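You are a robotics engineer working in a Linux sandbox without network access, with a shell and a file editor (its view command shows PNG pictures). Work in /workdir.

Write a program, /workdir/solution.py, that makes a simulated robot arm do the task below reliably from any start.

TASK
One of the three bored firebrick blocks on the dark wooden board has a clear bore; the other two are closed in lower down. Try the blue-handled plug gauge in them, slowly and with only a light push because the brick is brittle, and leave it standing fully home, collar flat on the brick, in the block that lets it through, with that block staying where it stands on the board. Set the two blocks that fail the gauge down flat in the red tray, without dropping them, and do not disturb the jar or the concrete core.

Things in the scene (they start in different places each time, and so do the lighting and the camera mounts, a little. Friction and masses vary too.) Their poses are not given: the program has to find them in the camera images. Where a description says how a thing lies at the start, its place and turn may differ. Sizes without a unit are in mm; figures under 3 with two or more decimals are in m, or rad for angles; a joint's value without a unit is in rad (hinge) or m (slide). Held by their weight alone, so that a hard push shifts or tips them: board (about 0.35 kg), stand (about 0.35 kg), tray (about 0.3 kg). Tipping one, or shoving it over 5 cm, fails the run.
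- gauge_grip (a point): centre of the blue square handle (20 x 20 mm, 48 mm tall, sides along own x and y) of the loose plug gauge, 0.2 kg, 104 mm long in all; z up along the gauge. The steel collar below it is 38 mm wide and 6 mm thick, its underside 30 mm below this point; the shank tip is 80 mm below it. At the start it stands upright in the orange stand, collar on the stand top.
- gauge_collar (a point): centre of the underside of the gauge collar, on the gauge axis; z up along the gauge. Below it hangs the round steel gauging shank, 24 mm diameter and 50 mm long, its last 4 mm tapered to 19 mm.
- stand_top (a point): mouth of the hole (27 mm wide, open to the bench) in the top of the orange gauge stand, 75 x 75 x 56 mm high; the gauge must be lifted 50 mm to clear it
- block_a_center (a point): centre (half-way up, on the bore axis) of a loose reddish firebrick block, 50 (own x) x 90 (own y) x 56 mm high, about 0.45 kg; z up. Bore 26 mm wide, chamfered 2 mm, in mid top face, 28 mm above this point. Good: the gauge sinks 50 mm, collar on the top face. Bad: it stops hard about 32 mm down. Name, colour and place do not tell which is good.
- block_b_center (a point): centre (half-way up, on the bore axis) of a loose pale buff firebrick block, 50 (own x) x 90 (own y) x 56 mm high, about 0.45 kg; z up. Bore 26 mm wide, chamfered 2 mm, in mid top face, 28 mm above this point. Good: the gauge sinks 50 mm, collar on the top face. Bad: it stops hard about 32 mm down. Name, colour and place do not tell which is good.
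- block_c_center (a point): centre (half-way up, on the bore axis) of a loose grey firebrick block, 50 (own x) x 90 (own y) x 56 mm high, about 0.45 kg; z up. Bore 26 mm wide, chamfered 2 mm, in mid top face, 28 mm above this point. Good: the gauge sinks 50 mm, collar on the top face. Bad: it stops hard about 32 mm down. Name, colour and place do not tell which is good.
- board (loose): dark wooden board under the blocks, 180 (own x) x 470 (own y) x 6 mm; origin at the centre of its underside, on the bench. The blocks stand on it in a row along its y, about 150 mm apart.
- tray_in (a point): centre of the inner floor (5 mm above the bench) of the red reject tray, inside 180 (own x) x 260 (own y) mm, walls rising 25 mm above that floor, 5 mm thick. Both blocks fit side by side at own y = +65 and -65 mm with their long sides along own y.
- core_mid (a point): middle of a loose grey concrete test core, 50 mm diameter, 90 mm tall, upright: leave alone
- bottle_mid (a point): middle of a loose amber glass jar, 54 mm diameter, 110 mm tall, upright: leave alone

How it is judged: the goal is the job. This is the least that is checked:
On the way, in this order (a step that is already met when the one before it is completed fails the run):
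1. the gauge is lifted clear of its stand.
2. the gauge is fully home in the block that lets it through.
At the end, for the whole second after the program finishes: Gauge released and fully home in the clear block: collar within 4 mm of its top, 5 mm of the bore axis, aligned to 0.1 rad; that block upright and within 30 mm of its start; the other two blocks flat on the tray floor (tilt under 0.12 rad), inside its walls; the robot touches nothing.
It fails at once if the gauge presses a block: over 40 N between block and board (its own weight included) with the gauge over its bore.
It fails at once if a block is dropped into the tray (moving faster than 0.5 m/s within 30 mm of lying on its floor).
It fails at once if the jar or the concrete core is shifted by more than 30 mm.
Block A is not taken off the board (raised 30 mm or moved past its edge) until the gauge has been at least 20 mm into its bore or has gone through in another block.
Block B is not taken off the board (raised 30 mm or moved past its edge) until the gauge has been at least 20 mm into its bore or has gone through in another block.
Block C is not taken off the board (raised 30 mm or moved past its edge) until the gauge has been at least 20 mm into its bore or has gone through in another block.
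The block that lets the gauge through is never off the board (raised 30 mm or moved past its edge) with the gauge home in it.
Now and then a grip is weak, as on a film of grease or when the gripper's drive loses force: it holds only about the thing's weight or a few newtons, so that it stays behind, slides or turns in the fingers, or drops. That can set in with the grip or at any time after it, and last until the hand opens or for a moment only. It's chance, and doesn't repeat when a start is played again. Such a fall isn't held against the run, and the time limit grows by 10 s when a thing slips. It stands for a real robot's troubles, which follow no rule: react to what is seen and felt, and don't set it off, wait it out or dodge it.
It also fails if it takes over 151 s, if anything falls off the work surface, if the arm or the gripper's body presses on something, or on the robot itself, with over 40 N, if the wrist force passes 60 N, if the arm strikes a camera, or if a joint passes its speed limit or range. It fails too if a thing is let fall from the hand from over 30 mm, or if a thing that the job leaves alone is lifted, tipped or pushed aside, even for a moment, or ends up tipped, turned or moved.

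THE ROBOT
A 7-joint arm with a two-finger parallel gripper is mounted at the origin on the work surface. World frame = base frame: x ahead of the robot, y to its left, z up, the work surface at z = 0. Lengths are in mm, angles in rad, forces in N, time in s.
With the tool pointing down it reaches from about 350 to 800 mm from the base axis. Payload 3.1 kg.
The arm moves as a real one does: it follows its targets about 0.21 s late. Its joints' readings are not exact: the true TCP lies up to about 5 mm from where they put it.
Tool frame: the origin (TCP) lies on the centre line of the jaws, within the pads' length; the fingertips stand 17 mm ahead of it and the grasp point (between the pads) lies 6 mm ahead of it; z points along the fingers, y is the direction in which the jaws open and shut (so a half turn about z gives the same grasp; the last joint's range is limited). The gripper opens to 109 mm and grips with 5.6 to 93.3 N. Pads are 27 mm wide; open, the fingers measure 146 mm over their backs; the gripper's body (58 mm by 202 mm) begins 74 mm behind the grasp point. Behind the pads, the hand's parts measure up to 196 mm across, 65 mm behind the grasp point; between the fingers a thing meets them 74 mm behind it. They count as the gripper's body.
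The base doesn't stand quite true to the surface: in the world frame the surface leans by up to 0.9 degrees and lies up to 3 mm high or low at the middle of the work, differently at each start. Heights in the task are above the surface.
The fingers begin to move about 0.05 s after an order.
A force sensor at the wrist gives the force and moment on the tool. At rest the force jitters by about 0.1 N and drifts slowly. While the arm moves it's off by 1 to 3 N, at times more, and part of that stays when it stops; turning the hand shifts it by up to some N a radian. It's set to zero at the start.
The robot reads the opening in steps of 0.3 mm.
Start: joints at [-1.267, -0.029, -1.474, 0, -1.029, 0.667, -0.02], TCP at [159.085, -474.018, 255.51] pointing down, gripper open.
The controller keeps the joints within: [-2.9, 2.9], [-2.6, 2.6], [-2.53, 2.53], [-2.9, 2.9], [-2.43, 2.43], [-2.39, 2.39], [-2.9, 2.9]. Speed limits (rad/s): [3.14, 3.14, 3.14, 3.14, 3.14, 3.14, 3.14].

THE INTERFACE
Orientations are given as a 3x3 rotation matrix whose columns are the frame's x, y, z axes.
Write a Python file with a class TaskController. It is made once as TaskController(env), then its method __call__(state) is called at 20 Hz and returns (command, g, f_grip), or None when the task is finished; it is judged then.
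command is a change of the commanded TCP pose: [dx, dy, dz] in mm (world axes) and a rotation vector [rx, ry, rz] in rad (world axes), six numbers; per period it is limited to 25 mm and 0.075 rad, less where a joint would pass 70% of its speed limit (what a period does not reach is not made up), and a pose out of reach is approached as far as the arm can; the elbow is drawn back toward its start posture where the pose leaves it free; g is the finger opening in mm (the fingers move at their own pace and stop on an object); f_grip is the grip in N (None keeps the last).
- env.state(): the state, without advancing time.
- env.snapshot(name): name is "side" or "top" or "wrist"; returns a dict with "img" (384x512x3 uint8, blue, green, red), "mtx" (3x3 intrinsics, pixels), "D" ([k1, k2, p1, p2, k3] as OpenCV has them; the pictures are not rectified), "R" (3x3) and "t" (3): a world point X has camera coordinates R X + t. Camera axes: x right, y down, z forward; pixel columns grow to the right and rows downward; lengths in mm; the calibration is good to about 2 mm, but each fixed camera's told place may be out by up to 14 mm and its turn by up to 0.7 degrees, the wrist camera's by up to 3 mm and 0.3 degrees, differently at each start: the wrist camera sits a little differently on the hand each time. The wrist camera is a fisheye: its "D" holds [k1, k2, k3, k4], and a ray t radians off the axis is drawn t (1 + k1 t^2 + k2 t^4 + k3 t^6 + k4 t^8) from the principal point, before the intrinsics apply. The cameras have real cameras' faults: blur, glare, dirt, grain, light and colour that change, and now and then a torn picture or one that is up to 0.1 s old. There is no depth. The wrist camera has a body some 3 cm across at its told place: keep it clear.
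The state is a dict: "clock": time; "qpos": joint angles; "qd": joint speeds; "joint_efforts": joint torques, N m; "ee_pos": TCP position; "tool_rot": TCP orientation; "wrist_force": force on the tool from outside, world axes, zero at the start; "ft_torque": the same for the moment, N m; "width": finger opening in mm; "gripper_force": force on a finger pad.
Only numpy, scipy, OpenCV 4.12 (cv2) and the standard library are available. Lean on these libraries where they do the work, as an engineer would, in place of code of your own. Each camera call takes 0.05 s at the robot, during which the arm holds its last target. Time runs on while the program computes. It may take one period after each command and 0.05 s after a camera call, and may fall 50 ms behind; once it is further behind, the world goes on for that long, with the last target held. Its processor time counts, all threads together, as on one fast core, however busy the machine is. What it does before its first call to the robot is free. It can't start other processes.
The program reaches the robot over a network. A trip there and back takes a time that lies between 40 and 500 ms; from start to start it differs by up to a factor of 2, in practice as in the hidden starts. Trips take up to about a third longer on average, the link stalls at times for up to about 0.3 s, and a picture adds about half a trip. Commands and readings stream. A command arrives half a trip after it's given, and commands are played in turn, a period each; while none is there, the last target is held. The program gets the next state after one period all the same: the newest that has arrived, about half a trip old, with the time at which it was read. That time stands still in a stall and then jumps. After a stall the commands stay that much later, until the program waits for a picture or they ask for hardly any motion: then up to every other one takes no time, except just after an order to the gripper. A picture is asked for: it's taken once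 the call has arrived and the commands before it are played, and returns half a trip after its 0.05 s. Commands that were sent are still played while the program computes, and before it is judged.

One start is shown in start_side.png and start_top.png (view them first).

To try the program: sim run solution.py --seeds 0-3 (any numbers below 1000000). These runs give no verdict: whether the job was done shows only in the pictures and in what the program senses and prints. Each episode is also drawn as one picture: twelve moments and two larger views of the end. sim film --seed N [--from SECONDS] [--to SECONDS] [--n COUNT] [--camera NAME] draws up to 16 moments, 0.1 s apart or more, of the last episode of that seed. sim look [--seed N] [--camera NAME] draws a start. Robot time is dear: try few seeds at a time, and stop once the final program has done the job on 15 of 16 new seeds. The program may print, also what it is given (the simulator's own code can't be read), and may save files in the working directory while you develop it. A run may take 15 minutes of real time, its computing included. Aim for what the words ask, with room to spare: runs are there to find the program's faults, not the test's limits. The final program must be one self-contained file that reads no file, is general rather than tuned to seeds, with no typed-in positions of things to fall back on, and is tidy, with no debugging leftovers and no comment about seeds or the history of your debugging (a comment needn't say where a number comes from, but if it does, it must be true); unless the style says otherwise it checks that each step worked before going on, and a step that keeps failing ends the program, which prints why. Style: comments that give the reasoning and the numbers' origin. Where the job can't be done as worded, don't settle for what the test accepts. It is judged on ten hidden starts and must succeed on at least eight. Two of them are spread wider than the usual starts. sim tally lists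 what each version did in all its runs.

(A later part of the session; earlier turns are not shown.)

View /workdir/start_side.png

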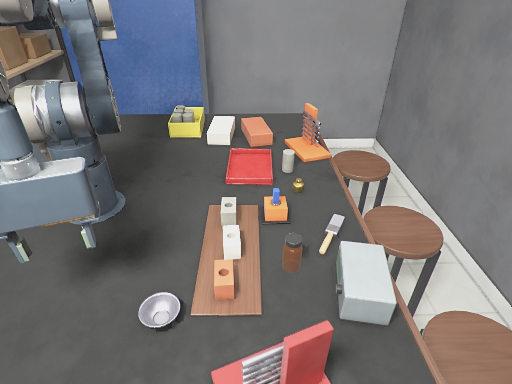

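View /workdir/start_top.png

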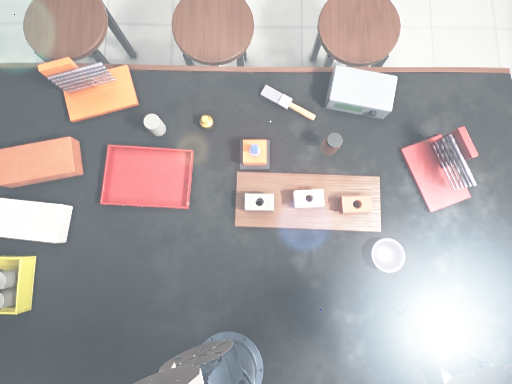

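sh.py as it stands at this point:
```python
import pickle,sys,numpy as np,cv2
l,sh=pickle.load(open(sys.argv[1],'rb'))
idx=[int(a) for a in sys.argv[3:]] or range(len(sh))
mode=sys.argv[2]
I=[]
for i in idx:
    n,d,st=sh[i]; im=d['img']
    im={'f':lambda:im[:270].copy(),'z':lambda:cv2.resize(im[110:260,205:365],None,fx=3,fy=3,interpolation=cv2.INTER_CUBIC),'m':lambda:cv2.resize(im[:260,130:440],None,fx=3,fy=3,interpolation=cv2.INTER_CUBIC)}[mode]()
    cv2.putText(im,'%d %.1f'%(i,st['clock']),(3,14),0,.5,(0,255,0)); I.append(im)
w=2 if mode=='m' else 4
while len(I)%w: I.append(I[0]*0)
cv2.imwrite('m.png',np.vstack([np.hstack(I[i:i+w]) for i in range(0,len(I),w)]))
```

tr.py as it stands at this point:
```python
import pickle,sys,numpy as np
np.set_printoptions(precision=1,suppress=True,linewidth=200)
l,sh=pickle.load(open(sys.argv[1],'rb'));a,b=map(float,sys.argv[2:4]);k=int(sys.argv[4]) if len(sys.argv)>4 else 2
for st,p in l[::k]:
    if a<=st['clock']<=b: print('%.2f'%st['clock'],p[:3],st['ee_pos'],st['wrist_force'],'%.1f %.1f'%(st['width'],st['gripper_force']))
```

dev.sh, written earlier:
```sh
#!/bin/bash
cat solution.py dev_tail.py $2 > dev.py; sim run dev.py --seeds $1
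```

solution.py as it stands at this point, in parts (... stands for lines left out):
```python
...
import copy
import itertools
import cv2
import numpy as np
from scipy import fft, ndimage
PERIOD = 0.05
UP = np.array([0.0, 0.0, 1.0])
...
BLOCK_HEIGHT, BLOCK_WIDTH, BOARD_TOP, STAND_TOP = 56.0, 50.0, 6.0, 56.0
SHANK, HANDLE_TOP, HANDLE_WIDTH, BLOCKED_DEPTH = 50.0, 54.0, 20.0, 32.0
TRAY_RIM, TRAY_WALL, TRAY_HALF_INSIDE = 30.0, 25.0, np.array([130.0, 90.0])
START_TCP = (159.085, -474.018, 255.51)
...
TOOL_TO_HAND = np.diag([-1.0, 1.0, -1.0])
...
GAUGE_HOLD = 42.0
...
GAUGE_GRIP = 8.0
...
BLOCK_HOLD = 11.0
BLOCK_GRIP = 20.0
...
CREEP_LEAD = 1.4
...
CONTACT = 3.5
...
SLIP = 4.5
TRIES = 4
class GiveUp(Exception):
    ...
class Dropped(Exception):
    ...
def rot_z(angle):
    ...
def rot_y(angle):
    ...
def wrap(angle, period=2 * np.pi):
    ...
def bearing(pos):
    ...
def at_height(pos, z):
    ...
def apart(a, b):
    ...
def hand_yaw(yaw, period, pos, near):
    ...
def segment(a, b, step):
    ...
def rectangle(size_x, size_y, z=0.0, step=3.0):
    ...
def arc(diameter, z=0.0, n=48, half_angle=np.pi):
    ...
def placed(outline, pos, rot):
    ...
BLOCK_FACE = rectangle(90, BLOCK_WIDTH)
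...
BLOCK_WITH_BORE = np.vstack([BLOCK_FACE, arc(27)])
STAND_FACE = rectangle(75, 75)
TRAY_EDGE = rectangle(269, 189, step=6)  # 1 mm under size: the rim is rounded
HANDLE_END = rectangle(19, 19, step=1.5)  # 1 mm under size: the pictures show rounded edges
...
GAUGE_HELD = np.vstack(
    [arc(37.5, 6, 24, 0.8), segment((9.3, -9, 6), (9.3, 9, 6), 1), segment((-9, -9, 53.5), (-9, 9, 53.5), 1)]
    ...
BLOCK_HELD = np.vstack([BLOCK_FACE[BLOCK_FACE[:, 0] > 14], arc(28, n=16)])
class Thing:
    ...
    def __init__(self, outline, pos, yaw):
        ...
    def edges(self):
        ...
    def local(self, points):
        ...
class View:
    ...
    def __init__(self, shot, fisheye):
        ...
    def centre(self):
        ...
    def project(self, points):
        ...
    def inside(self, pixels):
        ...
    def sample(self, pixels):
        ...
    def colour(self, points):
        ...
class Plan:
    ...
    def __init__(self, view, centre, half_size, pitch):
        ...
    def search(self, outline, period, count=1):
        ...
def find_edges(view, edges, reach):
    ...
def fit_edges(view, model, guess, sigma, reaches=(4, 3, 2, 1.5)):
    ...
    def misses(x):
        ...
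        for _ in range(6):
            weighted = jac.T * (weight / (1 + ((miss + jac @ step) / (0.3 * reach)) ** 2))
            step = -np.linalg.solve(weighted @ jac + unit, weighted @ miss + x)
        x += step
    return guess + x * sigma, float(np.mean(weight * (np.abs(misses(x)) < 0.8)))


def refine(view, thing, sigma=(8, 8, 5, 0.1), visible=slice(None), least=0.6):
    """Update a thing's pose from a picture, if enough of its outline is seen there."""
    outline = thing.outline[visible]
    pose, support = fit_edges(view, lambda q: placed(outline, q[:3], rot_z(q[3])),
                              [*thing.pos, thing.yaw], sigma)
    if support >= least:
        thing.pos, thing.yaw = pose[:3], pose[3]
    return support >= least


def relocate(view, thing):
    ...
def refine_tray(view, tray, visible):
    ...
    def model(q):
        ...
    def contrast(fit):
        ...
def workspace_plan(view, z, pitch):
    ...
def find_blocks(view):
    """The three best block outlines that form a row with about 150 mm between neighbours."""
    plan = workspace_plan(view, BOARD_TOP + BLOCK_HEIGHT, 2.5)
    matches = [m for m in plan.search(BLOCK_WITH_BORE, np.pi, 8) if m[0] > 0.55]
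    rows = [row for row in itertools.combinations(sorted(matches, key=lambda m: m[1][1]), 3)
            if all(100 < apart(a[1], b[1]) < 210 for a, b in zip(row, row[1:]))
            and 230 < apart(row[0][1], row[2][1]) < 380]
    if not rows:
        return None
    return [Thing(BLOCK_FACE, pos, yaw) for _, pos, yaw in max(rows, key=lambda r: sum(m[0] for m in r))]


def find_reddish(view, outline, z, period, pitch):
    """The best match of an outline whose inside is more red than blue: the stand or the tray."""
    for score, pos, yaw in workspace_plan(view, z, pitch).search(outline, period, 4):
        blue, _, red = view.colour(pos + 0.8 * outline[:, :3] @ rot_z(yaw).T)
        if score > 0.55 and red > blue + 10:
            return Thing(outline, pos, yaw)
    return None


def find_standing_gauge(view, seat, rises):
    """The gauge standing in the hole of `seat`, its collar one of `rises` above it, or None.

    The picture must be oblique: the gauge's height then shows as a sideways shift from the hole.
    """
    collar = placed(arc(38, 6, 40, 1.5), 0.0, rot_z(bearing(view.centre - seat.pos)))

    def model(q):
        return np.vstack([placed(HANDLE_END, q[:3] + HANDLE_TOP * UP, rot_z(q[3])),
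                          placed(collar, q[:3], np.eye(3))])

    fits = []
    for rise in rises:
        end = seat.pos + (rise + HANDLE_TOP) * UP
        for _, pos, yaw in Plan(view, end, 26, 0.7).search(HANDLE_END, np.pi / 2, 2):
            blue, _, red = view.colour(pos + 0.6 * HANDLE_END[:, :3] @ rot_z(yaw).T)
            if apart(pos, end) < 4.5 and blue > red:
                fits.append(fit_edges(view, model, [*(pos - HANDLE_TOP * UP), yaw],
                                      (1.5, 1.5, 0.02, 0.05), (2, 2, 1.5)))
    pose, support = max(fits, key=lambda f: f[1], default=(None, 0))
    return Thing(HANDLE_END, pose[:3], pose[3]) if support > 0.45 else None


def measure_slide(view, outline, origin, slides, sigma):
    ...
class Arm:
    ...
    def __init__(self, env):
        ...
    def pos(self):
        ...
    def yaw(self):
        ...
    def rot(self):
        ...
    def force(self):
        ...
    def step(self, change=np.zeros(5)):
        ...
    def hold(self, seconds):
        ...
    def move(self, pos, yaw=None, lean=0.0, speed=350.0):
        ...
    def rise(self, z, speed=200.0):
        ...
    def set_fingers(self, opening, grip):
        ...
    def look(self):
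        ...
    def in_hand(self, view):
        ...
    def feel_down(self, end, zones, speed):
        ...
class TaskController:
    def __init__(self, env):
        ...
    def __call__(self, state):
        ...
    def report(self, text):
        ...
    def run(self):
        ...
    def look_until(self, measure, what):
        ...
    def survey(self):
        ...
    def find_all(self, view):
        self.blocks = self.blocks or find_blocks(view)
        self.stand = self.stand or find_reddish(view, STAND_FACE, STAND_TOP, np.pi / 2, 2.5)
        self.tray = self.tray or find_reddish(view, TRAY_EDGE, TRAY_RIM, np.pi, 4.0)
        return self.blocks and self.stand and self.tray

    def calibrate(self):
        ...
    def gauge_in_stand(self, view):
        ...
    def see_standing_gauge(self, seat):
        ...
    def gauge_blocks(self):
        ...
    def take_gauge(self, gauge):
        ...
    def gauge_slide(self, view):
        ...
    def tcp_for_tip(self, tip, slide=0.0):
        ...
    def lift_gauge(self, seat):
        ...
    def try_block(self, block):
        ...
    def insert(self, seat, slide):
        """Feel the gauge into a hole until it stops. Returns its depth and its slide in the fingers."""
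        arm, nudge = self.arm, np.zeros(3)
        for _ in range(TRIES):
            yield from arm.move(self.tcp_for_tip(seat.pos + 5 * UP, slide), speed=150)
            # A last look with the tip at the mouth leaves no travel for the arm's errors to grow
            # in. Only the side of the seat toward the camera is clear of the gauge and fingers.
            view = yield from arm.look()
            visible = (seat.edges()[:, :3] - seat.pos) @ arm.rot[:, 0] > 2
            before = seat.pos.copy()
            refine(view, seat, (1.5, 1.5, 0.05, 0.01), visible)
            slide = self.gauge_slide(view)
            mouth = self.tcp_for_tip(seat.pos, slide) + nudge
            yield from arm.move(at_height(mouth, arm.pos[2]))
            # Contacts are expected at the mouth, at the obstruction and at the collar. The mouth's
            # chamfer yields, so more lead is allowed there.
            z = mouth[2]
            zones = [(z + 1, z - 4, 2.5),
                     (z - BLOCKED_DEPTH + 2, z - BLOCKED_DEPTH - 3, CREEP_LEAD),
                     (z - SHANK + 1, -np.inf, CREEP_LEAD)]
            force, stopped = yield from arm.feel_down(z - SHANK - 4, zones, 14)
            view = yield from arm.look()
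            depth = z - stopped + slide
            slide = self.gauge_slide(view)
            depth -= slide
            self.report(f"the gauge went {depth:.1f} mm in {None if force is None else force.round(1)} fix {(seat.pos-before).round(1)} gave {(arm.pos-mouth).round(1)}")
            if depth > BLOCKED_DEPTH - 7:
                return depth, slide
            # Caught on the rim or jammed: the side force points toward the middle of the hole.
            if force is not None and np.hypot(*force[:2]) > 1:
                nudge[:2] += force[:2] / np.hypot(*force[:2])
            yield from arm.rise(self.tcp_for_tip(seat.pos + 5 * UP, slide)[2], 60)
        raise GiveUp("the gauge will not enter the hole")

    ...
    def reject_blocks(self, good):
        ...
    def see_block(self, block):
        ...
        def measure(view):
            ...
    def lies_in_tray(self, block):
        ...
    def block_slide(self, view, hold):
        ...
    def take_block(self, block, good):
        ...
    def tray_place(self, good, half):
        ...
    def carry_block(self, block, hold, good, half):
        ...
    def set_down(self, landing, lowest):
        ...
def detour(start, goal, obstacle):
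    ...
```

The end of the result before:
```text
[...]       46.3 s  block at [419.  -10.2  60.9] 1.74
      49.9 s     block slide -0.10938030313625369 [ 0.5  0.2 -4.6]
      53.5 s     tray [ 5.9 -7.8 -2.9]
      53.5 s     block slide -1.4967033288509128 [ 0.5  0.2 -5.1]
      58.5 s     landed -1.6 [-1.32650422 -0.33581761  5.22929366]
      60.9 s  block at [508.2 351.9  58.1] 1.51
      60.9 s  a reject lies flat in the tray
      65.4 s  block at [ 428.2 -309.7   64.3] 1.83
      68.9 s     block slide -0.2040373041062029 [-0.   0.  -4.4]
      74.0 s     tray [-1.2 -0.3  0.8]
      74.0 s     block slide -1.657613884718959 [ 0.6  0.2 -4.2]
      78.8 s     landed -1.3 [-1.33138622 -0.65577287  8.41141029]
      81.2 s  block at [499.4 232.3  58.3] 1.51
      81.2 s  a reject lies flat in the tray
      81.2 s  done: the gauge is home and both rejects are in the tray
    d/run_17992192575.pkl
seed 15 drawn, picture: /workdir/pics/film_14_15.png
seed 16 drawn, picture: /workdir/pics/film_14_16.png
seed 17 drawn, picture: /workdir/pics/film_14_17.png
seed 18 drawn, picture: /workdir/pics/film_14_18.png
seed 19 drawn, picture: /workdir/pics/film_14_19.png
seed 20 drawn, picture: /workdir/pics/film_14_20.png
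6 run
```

```bash
cd /workdir; cat > t7.py <<'E'
from solution import *
import pickle,sys,time,glob
np.set_printoptions(precision=2,suppress=True)
for f in sorted(glob.glob('d/run_*.pkl'))[1:]:
    l,sh=pickle.load(open(f,'rb')); v=View(sh[1][1],True)
    print(f)
    for o,z,per,p,c in ((STAND_FACE,56,np.pi/2,2.5,3),(TRAY_EDGE,30,np.pi,4,2),(BLOCK_WITH_BORE,62,np.pi,2.5,4)):
        print('  ',*['%.2f %s'%(a,b[:2]) for a,b,_ in workspace_plan(v,z,p).search(o,per,c)])
I=[]
for f,idx in (('d/run_17992191533.pkl',(6,7)),('d/run_17992191429.pkl',(6,7))):
    l,sh=pickle.load(open(f,'rb'))
    B=find_blocks(View(sh[1][1],True)); b=min(B,key=lambda b:apart(b.pos,sh[7][2]['ee_pos']))
    for i in idx:
        v=View(sh[i][1],True)
        if i==6: relocate(v,b)
        print(b.pos)
        im=cv2.resize(sh[i][1]['img'][70:230,200:360],None,fx=5,fy=5,interpolation=cv2.INTER_CUBIC)
        for p in v.project(b.edges()[:,:3]): cv2.circle(im,tuple(((p-[200,70]+.5)*5).astype(int).tolist()),1,(0,255,0),-1)
        I.append(im)
cv2.imwrite('m2.png',np.vstack([np.hstack(I[:2]),np.hstack(I[2:])]))
E
python3 t7.py; python3 sh.py d/run_17992190370.pkl f; python3 tr.py d/run_17992191429.pkl 18 24 4
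```

View /workdir/m.png

View /workdir/m2.png

```text
d/run_17992187174.pkl
   0.94 [ 617.5 -250. ] 0.52 [ 450. -340.] 0.50 [430.  -77.5]
   0.94 [560. 264.] 0.47 [584. 536.]
   0.94 [435. -85.] 0.92 [ 457.5 -387.5] 0.91 [ 440. -240.] 0.56 [ 770. -135.]
d/run_17992187233.pkl
   0.95 [ 645.  -127.5] 0.61 [ 572.5 -587.5] 0.59 [507.5  32.5]
   0.93 [524. 292.] 0.45 [ 436. -236.]
   0.98 [ 465.  -142.5] 0.96 [430.  -5.] 0.96 [ 432.5 -307.5] 0.50 [ 752.5 -117.5]
d/run_17992187537.pkl
   0.94 [610. -15.] 0.57 [782.5 455. ] 0.55 [ 650. -560.]
   0.94 [488. 212.] 0.46 [636. 596.]
   0.95 [445.  -32.5] 0.92 [ 450.  -172.5] 0.84 [ 402.5 -312.5] 0.51 [ 782.5 -437.5]
d/run_17992187551.pkl
   0.94 [662.5  10. ] 0.64 [ 472.5 -235. ] 0.61 [827.5 342.5]
   0.87 [448. 332.] 0.50 [524.  24.]
   0.96 [495.  80.] 0.96 [532.5 -57.5] 0.93 [ 487.5 -207.5] 0.56 [ 347.5 -475. ]
d/run_17992190370.pkl
   0.96 [ 690. -185.] 0.61 [787.5 475. ] 0.53 [ 525. -325.]
   0.92 [492. 292.] 0.48 [628. 612.]
   0.97 [530.  -12.5] 0.97 [ 512.5 -327.5] 0.93 [ 517.5 -160. ] 0.52 [ 772.5 -100. ]
d/run_17992191429.pkl
   0.97 [667.5  77.5] 0.58 [ 530. -260.] 0.57 [792.5 475. ]
   0.85 [612. 344.] 0.51 [ 476. -176.]
   0.96 [ 470. -240.] 0.96 [477.5 -85. ] 0.94 [490.  55.] 0.51 [675.  90.]
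d/run_17992191495.pkl
   0.95 [627.5 -77.5] 0.56 [787.5 472.5] 0.52 [ 650.  -557.5]
   0.84 [540. 244.] 0.46 [580. 620.]
   0.97 [ 445.  -162.5] 0.96 [475.   5.] 0.96 [ 462.5 -302.5] 0.57 [ 772.5 -162.5]
d/run_17992191524.pkl
   0.85 [ 670.  -252.5] 0.59 [ 557.5 -415. ] 0.58 [ 475. -415.]
   0.80 [420. 268.] 0.46 [640. 588.]
   0.95 [ 487.5 -105. ] 0.94 [ 492.5 -417.5] 0.94 [ 520.  -277.5] 0.53 [ 780. -110.]
d/run_17992191533.pkl
   0.97 [ 640. -120.] 0.60 [ 440.  -162.5] 0.57 [787.5 465. ]
   0.83 [388. 276.] 0.52 [236. 468.]
   0.97 [ 432.5 -172.5] 0.96 [440. -25.] 0.95 [ 460.  -342.5] 0.48 [ 525.  -327.5]
d/run_17992192575.pkl
   0.96 [ 617.5 -125. ] 0.62 [ 652.5 -560. ] 0.57 [402.5  -2.5]
   0.93 [500. 300.] 0.45 [ 220. -436.]
   0.97 [417.5 -10. ] 0.97 [ 440. -150.] 0.90 [ 430. -310.] 0.52 [ 745. -165.]
[442.34 -23.23  65.74]
[442.34 -23.23  65.74]
[492.89  52.55  61.51]
[492.89  52.55  61.51]
18.62 [491.4  49.  158.8] [491.6  52.3 158.8] [ 0.1  0.2 -2.3] 20.0 8.0
18.82 [491.4  47.9 156.7] [491.6  52.2 158.8] [ 0.   0.4 -2.3] 20.0 8.0
19.01 [491.4  47.9 154.8] [491.6  52.2 158.8] [ 0.1  0.6 -2.2] 20.0 8.0
19.19 [491.4  47.9 154.8] [491.3  49.6 158.2] [ 0.4  0.6 -2.4] 20.0 8.0
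19.38 [491.4  47.9 154.4] [491.2  48.1 156.9] [-0.1  0.6 -2. ] 20.0 8.0
19.61 [491.4  47.9 153. ] [491.4  48.1 155.5] [ 0.1  0.6 -1.8] 20.0 8.0
19.81 [491.4  47.9 152.5] [491.4  48.  155. ] [-0.1  0.3 -2. ] 20.0 8.0
20.01 [491.4  47.9 151.9] [491.5  48.  154.4] [ 0.1 -0.  -1.6] 20.0 8.0
20.22 [491.4  47.9 150.6] [491.3  48.  153.1] [ 0.3  0.8 -2. ] 20.0 8.0
20.43 [491.4  47.9 150.1] [491.4  48.1 152.6] [-0.1  1.2 -1.3] 20.0 8.0
20.61 [491.4  47.9 149.6] [491.5  48.2 152.1] [-0.5  1.8 -1.2] 20.0 8.0
20.82 [491.4  48.  148.4] [491.5  48.3 150.9] [ 0.   2.  -0.5] 20.0 8.0
21.02 [491.4  48.  147.8] [491.5  48.3 150.3] [-0.   1.9 -0.4] 20.0 8.0
21.23 [491.4  48.  146.7] [491.4  48.1 149.4] [ 0.2  1.8 -1.9] 20.0 8.0
21.43 [491.4  48.  143.9] [491.4  48.  148.4] [ 0.4  1.4 -1.9] 20.0 8.0
21.61 [491.4  48.  141.1] [491.4  47.9 147.9] [ 0.3  1.4 -1.8] 20.0 8.0
21.82 [491.4  48.  138.3] [491.5  47.9 146.9] [ 0.1  1.4 -2.1] 20.0 8.0
22.01 [491.4  48.  135.5] [491.4  47.9 144.4] [ 0.8  1.  -1.5] 20.0 8.0
22.23 [491.4  48.  132.7] [491.4  47.9 141.5] [ 0.3  1.8 -2.1] 20.0 8.0
22.40 [491.4  48.  129.9] [491.4  47.9 139.1] [ 0.4  1.1 -1.7] 20.0 8.0
22.62 [491.4  48.  127.1] [491.4  47.8 135.9] [ 0.3  1.7 -1.6] 20.0 8.0
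22.80 [491.4  48.  124.3] [491.4  47.8 133.5] [ 0.2  2.6 -1.9] 20.0 8.0
23.01 [491.4  48.1 123.8] [491.4  47.8 130.6] [ 0.2  1.9 -1.7] 20.0 8.0
23.22 [491.4  48.1 123.8] [491.4  47.8 127.6] [ 0.4  1.6 -1.8] 20.0 8.0
23.41 [491.4  48.1 123.6] [491.4  47.8 125. ] [ 0.1  1.9 -1.7] 20.0 8.0
23.57 [491.4  48.1 122.6] [491.3  47.8 124. ] [ 0.   1.1 -2.2] 20.0 8.0
23.82 [491.4  48.1 122.4] [491.4  47.9 123.8] [ 0.   0.9 -1.9] 20.0 8.0
23.99 [491.4  48.1 122.2] [491.5  47.9 123.6] [ 0.   1.1 -1.9] 20.0 8.0
```

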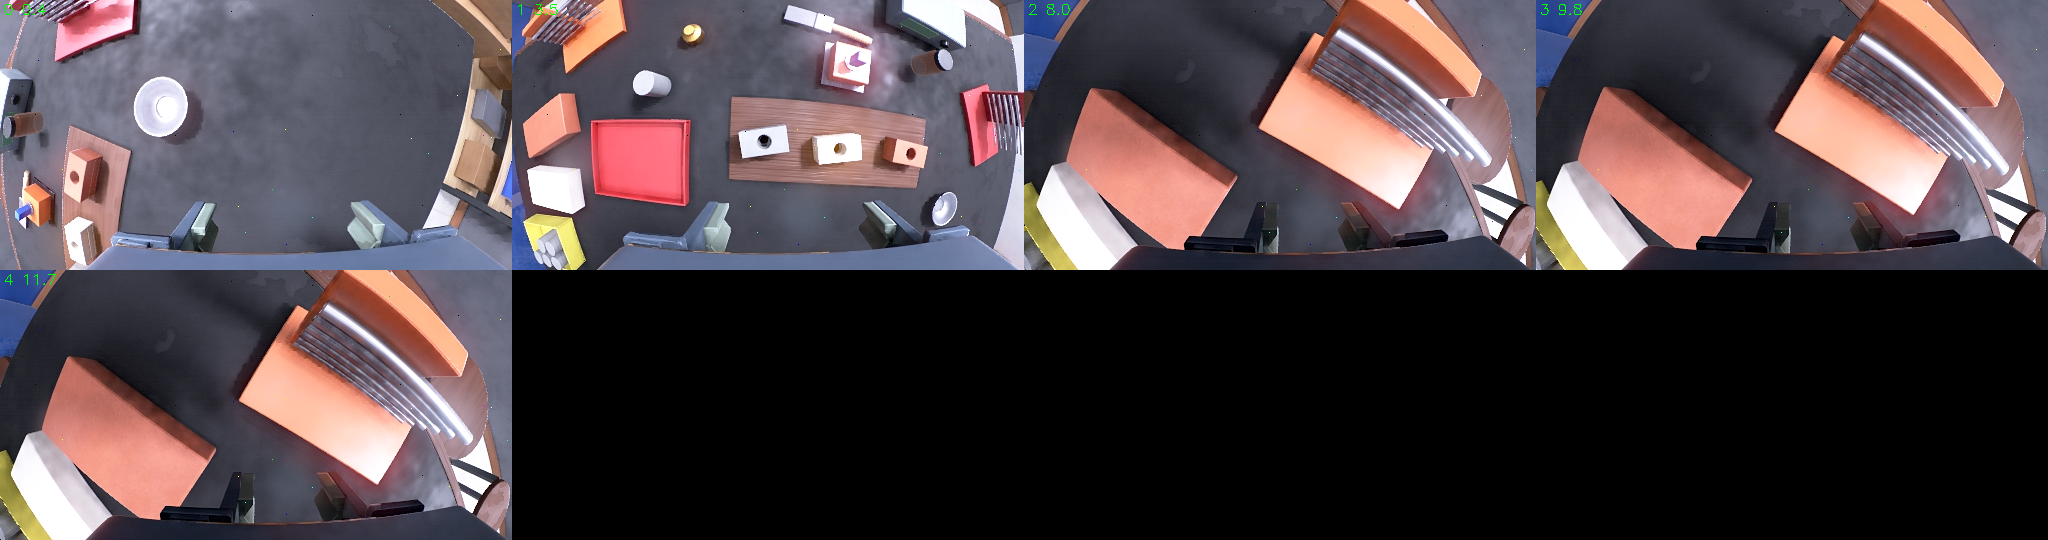

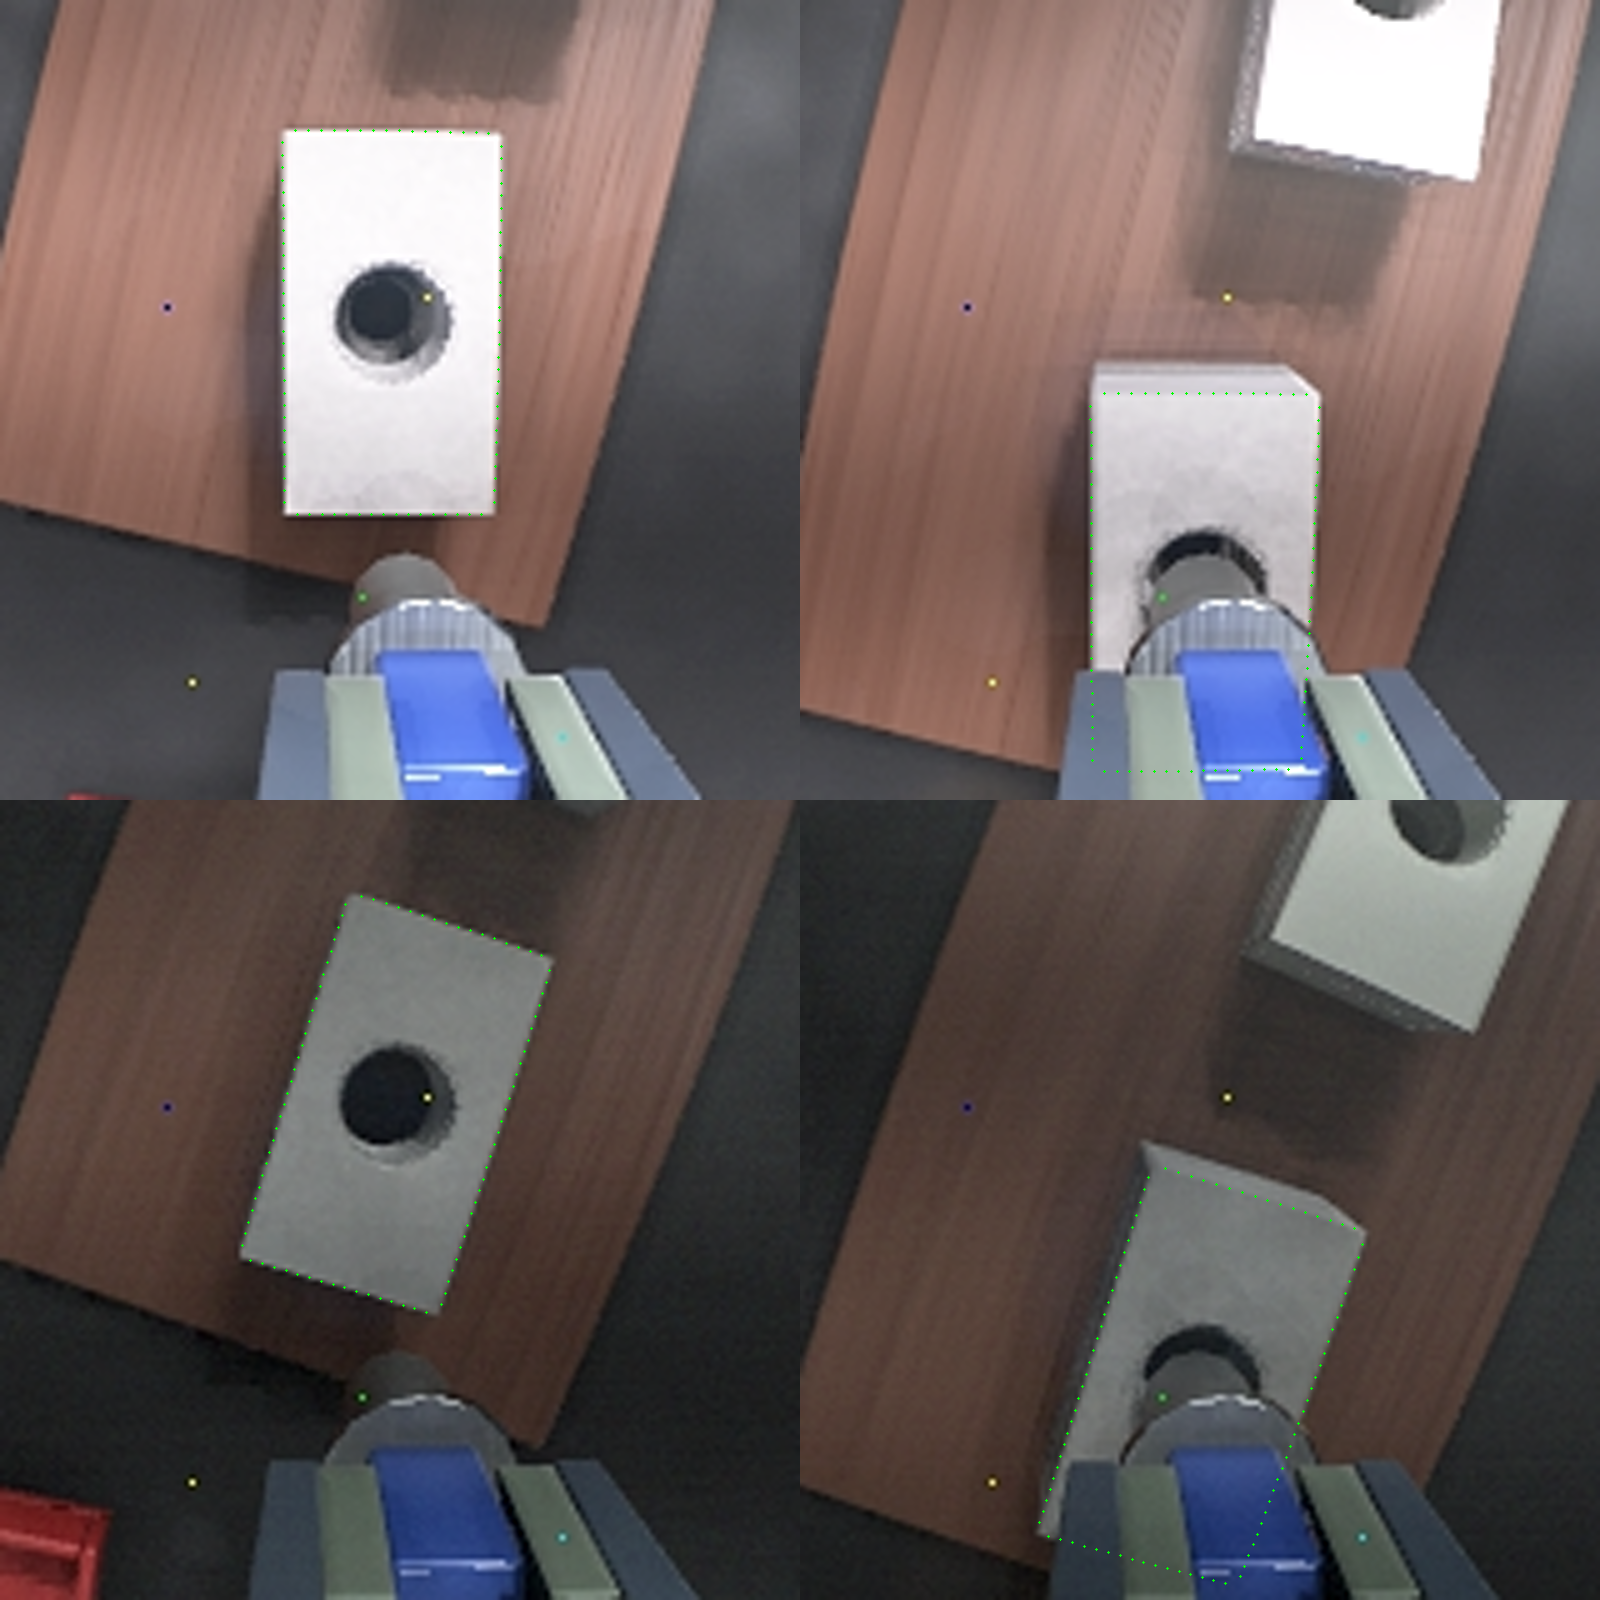

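```bash
cd /workdir; cat > kin.py <<'E'
import numpy as np,pickle,glob
from scipy.spatial.transform import Rotation as Ro
from scipy.optimize import least_squares
def fk(P,q,all=False):
    R=np.eye(3);p=np.zeros(3);pts=[]
    for i in range(7):
        p=p+R@P[3*i:3*i+3]; pts.append(p)
        R=R@Ro.from_rotvec(AX[i]*q[i]).as_matrix()
    p=p+R@P[21:24]; R=R@R0
    return (p,R,pts) if all else (p,R)
if __name__=='__main__':
    import itertools
    D=[]
    for f in sorted(glob.glob('d/run_*.pkl')):
        l,_=pickle.load(open(f,'rb')); D+=[s for s,_ in l[::97]]
    l,_=pickle.load(open('d/p1.pkl','rb')); D+=[s for s,_ in l[::30]]
    z,y=np.array([0,0,1.]),np.array([0,1.,0])
    for s4,s7 in itertools.product((1,-1),(1,-1)):
        AX=[z,y,-y,s4*z,-y,y,s7*z]
        R0=np.eye(3); R0=fk(np.zeros(24),D[0]['qpos'])[1].T@D[0]['tool_rot']
        print(s4,s7,max(np.linalg.norm(Ro.from_matrix(fk(np.zeros(24),s['qpos'])[1].T@s['tool_rot']).as_rotvec()) for s in D),R0.round(3).tolist())
    AX=[z,y,-y,z,-y,y,z];R0=np.eye(3)
    A=np.vstack([np.array([fk(e,s['qpos'])[0] for e in np.eye(24)]).T for s in D]);b=np.concatenate([s['ee_pos'] for s in D])
    keep=[2,3,6,8,9,10,12,14,15,17,20]
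    x=np.linalg.lstsq(A[:,keep],b,rcond=1e-5)[0];print(dict(zip(keep,x.round(1))),np.abs(A[:,keep]@x-b).max())
E
python3 kin.py
```

```text
1 1 3.534325525649373e-16 [[1.0, -0.0, -0.0], [-0.0, 1.0, 0.0], [-0.0, -0.0, 1.0]]
1 -1 3.139754656984885 [[0.999, 0.04, -0.0], [-0.04, 0.999, 0.0], [-0.0, -0.0, 1.0]]
-1 1 0.044189315141204624 [[1.0, 0.0, -0.0], [-0.0, 1.0, 0.003], [0.0, -0.003, 1.0]]
-1 -1 3.1393810624004126 [[0.999, 0.04, 0.0], [-0.04, 0.999, 0.003], [0.0, -0.003, 1.0]]
{2: np.float64(366.0), 3: np.float64(-0.1), 6: np.float64(0.0), 8: np.float64(296.2), 9: np.float64(0.0), 10: np.float64(10.0), 12: np.float64(-0.0), 14: np.float64(428.7), 15: np.float64(-0.1), 17: np.float64(134.6), 20: np.float64(354.5)} 0.14438981028989417
```

```bash
cd /workdir; python3 - <<'E'
exec(open('ed.py').read())
between("def find_reddish(","def find_standing_gauge",'''def find_outline(view, outline, z, period, pitch):
    """The best match of an outline in the workspace, if it is good enough."""
    score, pos, yaw = workspace_plan(view, z, pitch).search(outline, period)[0]
    return Thing(outline, pos, yaw) if score > MATCH else None


''')
s=s.replace("find_reddish","find_outline")
rep("if m[0] > 0.55]","if m[0] > MATCH]")
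rep("TRIES = 4\n","TRIES = 4\n# Least score of an outline match. In survey pictures the real things scored over 0.8, clutter\n# under 0.65.\nMATCH = 0.7\n")
rep("blue > red:","blue > red - 25:  # glare can turn it white")
rep('''def refine(view, thing, sigma=(8, 8, 5, 0.1), visible=slice(None), least=0.6):''','''def refine(view, thing, sigma=(8, 8, 5, 0.1), reaches=(4, 3, 2, 1.5), visible=slice(None)):''')
rep('''[*thing.pos, thing.yaw], sigma)
    if support >= least:''','''[*thing.pos, thing.yaw], sigma, reaches)
    if support > 0.6:''')
rep("return support >= least","return support > 0.6")
rep("refine(view, seat, (1.5, 1.5, 0.05, 0.01), visible)","refine(view, seat, (0.5, 0.5, 0.05, 0.01), (1.5, 1.5), visible)")
save()
E
cat > drop1.py <<'E'

import random
def _gb(self):
    arm=self.arm
    yield from self.take_gauge(self.gauge); yield from self.lift_gauge(self.stand)
    k=int(abs(self.stand.pos[1])*1000)%3
    a,b=arm.pos,self.tcp_for_tip(self.blocks[1].pos)-60*arm.rot[:,0]
    if k==2: yield from arm.move(at_height(self.blocks[2].pos,a[2]))
    g=arm.move(at_height(b,a[2])); c=next(g); n=0; nd=[6,11,8][k]
    arm.held_width=None
    try:
        while n<nd+12:
            n+=1
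            if n==nd: arm.opening=30; p=arm.pos
            c=g.send((yield c))
    except StopIteration: pass
    print('drop',k,p)
    arm.opening=109
    yield from arm.move(at_height(p,230)-60*arm.rot[:,0])
    for i in range(3): yield from arm.look()
    yield from arm.move(at_height(p,170)-60*arm.rot[:,0]+60*arm.rot[:,1]); yield from arm.look()
    raise GiveUp('test')
_Base.gauge_blocks=_gb
E
./dev.sh 21-26 drop1.py | tee o.txt| grep -v "   slide"; python3 - <<'E'
import pickle,cv2,numpy as np,re
F=re.findall(r'd/run_\d+.pkl',open('/workdir/o.txt').read())
R=[]
for f in F:
    l,sh=pickle.load(open('/workdir/'+f,'rb')); R.append(np.hstack([s[1]['img'][:260] for s in sh[-4:]]))
cv2.imwrite('/workdir/m.png',np.vstack(R))
E
```

View /workdir/m.png

```text
seed 21: ran (15.96 s, 0.25 s of it while the program computed)
  peaks (forces smoothed over 0.04 s; joint_speed as a share of its limit): {'wrist_N': 1.99, 'joint_speed': 0.41}
  printed:
       9.8 s  camera error [-2.4  0.2]
      12.8 s  gauge gripped [ -0.8  -0.1 -41.9] 0.75 [-0.7  0.1  0.5]
    Traceback (most recent call last):
      File "/workdir/dev.py", line 886, in __call__
        try: r=super().__call__(st)
               ~~~~~~~~~~~~~~~~^^^^
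      File "/workdir/dev.py", line 519, in __call__
        return self.job.send(state)
               ~~~~~~~~~~~~~^^^^^^^
      File "/workdir/dev.py", line 531, in run
        good = yield from self.gauge_blocks()
               ^^^^^^^^^^^^^^^^^^^^^^^^^^^^^^
      File "/workdir/dev.py", line 898, in _gb
        yield from self.take_gauge(self.gauge); yield from self.lift_gauge(self.stand)
                                                ^^^^^^^^^^^^^^^^^^^^^^^^^^^^^^^^^^^^^^
      File "/workdir/dev.py", line 687, in lift_gauge
      File "/workdir/dev.py", line 459, in look
        yield from self.hold(0.55)
      File "/workdir/dev.py", line 431, in hold
        yield from self.step()
      File "/workdir/dev.py", line 427, in step
        raise Dropped
    program.Dropped
    
    d/run_17992195541.pkl
seed 22: ran (24.23 s, 0.28 s of it while the program computed)
  peaks (forces smoothed over 0.04 s; joint_speed as a share of its limit): {'wrist_N': 5.44, 'joint_speed': 0.41}
  printed:
       9.1 s  camera error [-0.6  0.4]
      11.9 s  gauge gripped [ -1.2  -0.1 -42.2] 0.80 [1.4 0.  4.7]
    drop 0 [ 655.37389077 -120.31887101  182.24220929]
      22.8 s  giving up: test
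    d/run_17992195516.pkl
seed 23: ran (24.62 s, 0.36 s of it while the program computed)
  peaks (forces smoothed over 0.04 s; joint_speed as a share of its limit): {'wrist_N': 4.76, 'joint_speed': 0.41}
  printed:
      11.3 s  camera error [ 0.2 -0.4]
      14.0 s  gauge gripped [ -0.3  -0.2 -42.2] 0.82 [-0.8  1.   3.4]
    drop 0 [ 577.72532094 -139.31503587  182.1971498 ]
      23.2 s  giving up: test
    d/run_17992195520.pkl
seed 24: ran (10.69 s, 0.62 s of it while the program computed)
  peaks (forces smoothed over 0.04 s; joint_speed as a share of its limit): {'wrist_N': 1.67, 'joint_speed': 0.32}
  printed:
       8.4 s  giving up: cannot find the blocks
    d/run_17992195322.pkl
seed 25: ran (23.32 s, 0.26 s of it while the program computed)
  peaks (forces smoothed over 0.04 s; joint_speed as a share of its limit): {'wrist_N': 5.64, 'joint_speed': 0.4}
  printed:
       8.8 s  camera error [-0.3 -2.7]
      11.6 s  gauge gripped [ -1.1  -0.3 -42.3] 0.79 [ 1.3 -0.1  4.8]
    drop 0 [ 630.76462709 -229.9834306   182.27124691]
      21.9 s  giving up: test
    d/run_17992195665.pkl
seed 26: ran (23.91 s, 0.31 s of it while the program computed)
  peaks (forces smoothed over 0.04 s; joint_speed as a share of its limit): {'wrist_N': 5.4, 'joint_speed': 0.42}
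  printed:
       9.6 s  camera error [ 1.3 -1.2]
      12.6 s  gauge gripped [  0.4  -0.7 -42.2] 0.77 [ 0.9 -0.1  4. ]
    drop 0 [ 632.24435472 -124.5865887   182.22585536]
      22.4 s  giving up: test
    d/run_17992195870.pkl
seed 21 drawn, picture: /workdir/pics/film_20_21.png
seed 22 drawn, picture: /workdir/pics/film_20_22.png
seed 23 drawn, picture: /workdir/pics/film_20_23.png
seed 24 drawn, picture: /workdir/pics/film_20_24.png
seed 25 drawn, picture: /workdir/pics/film_20_25.png
seed 26 drawn, picture: /workdir/pics/film_20_26.png
6 run
```

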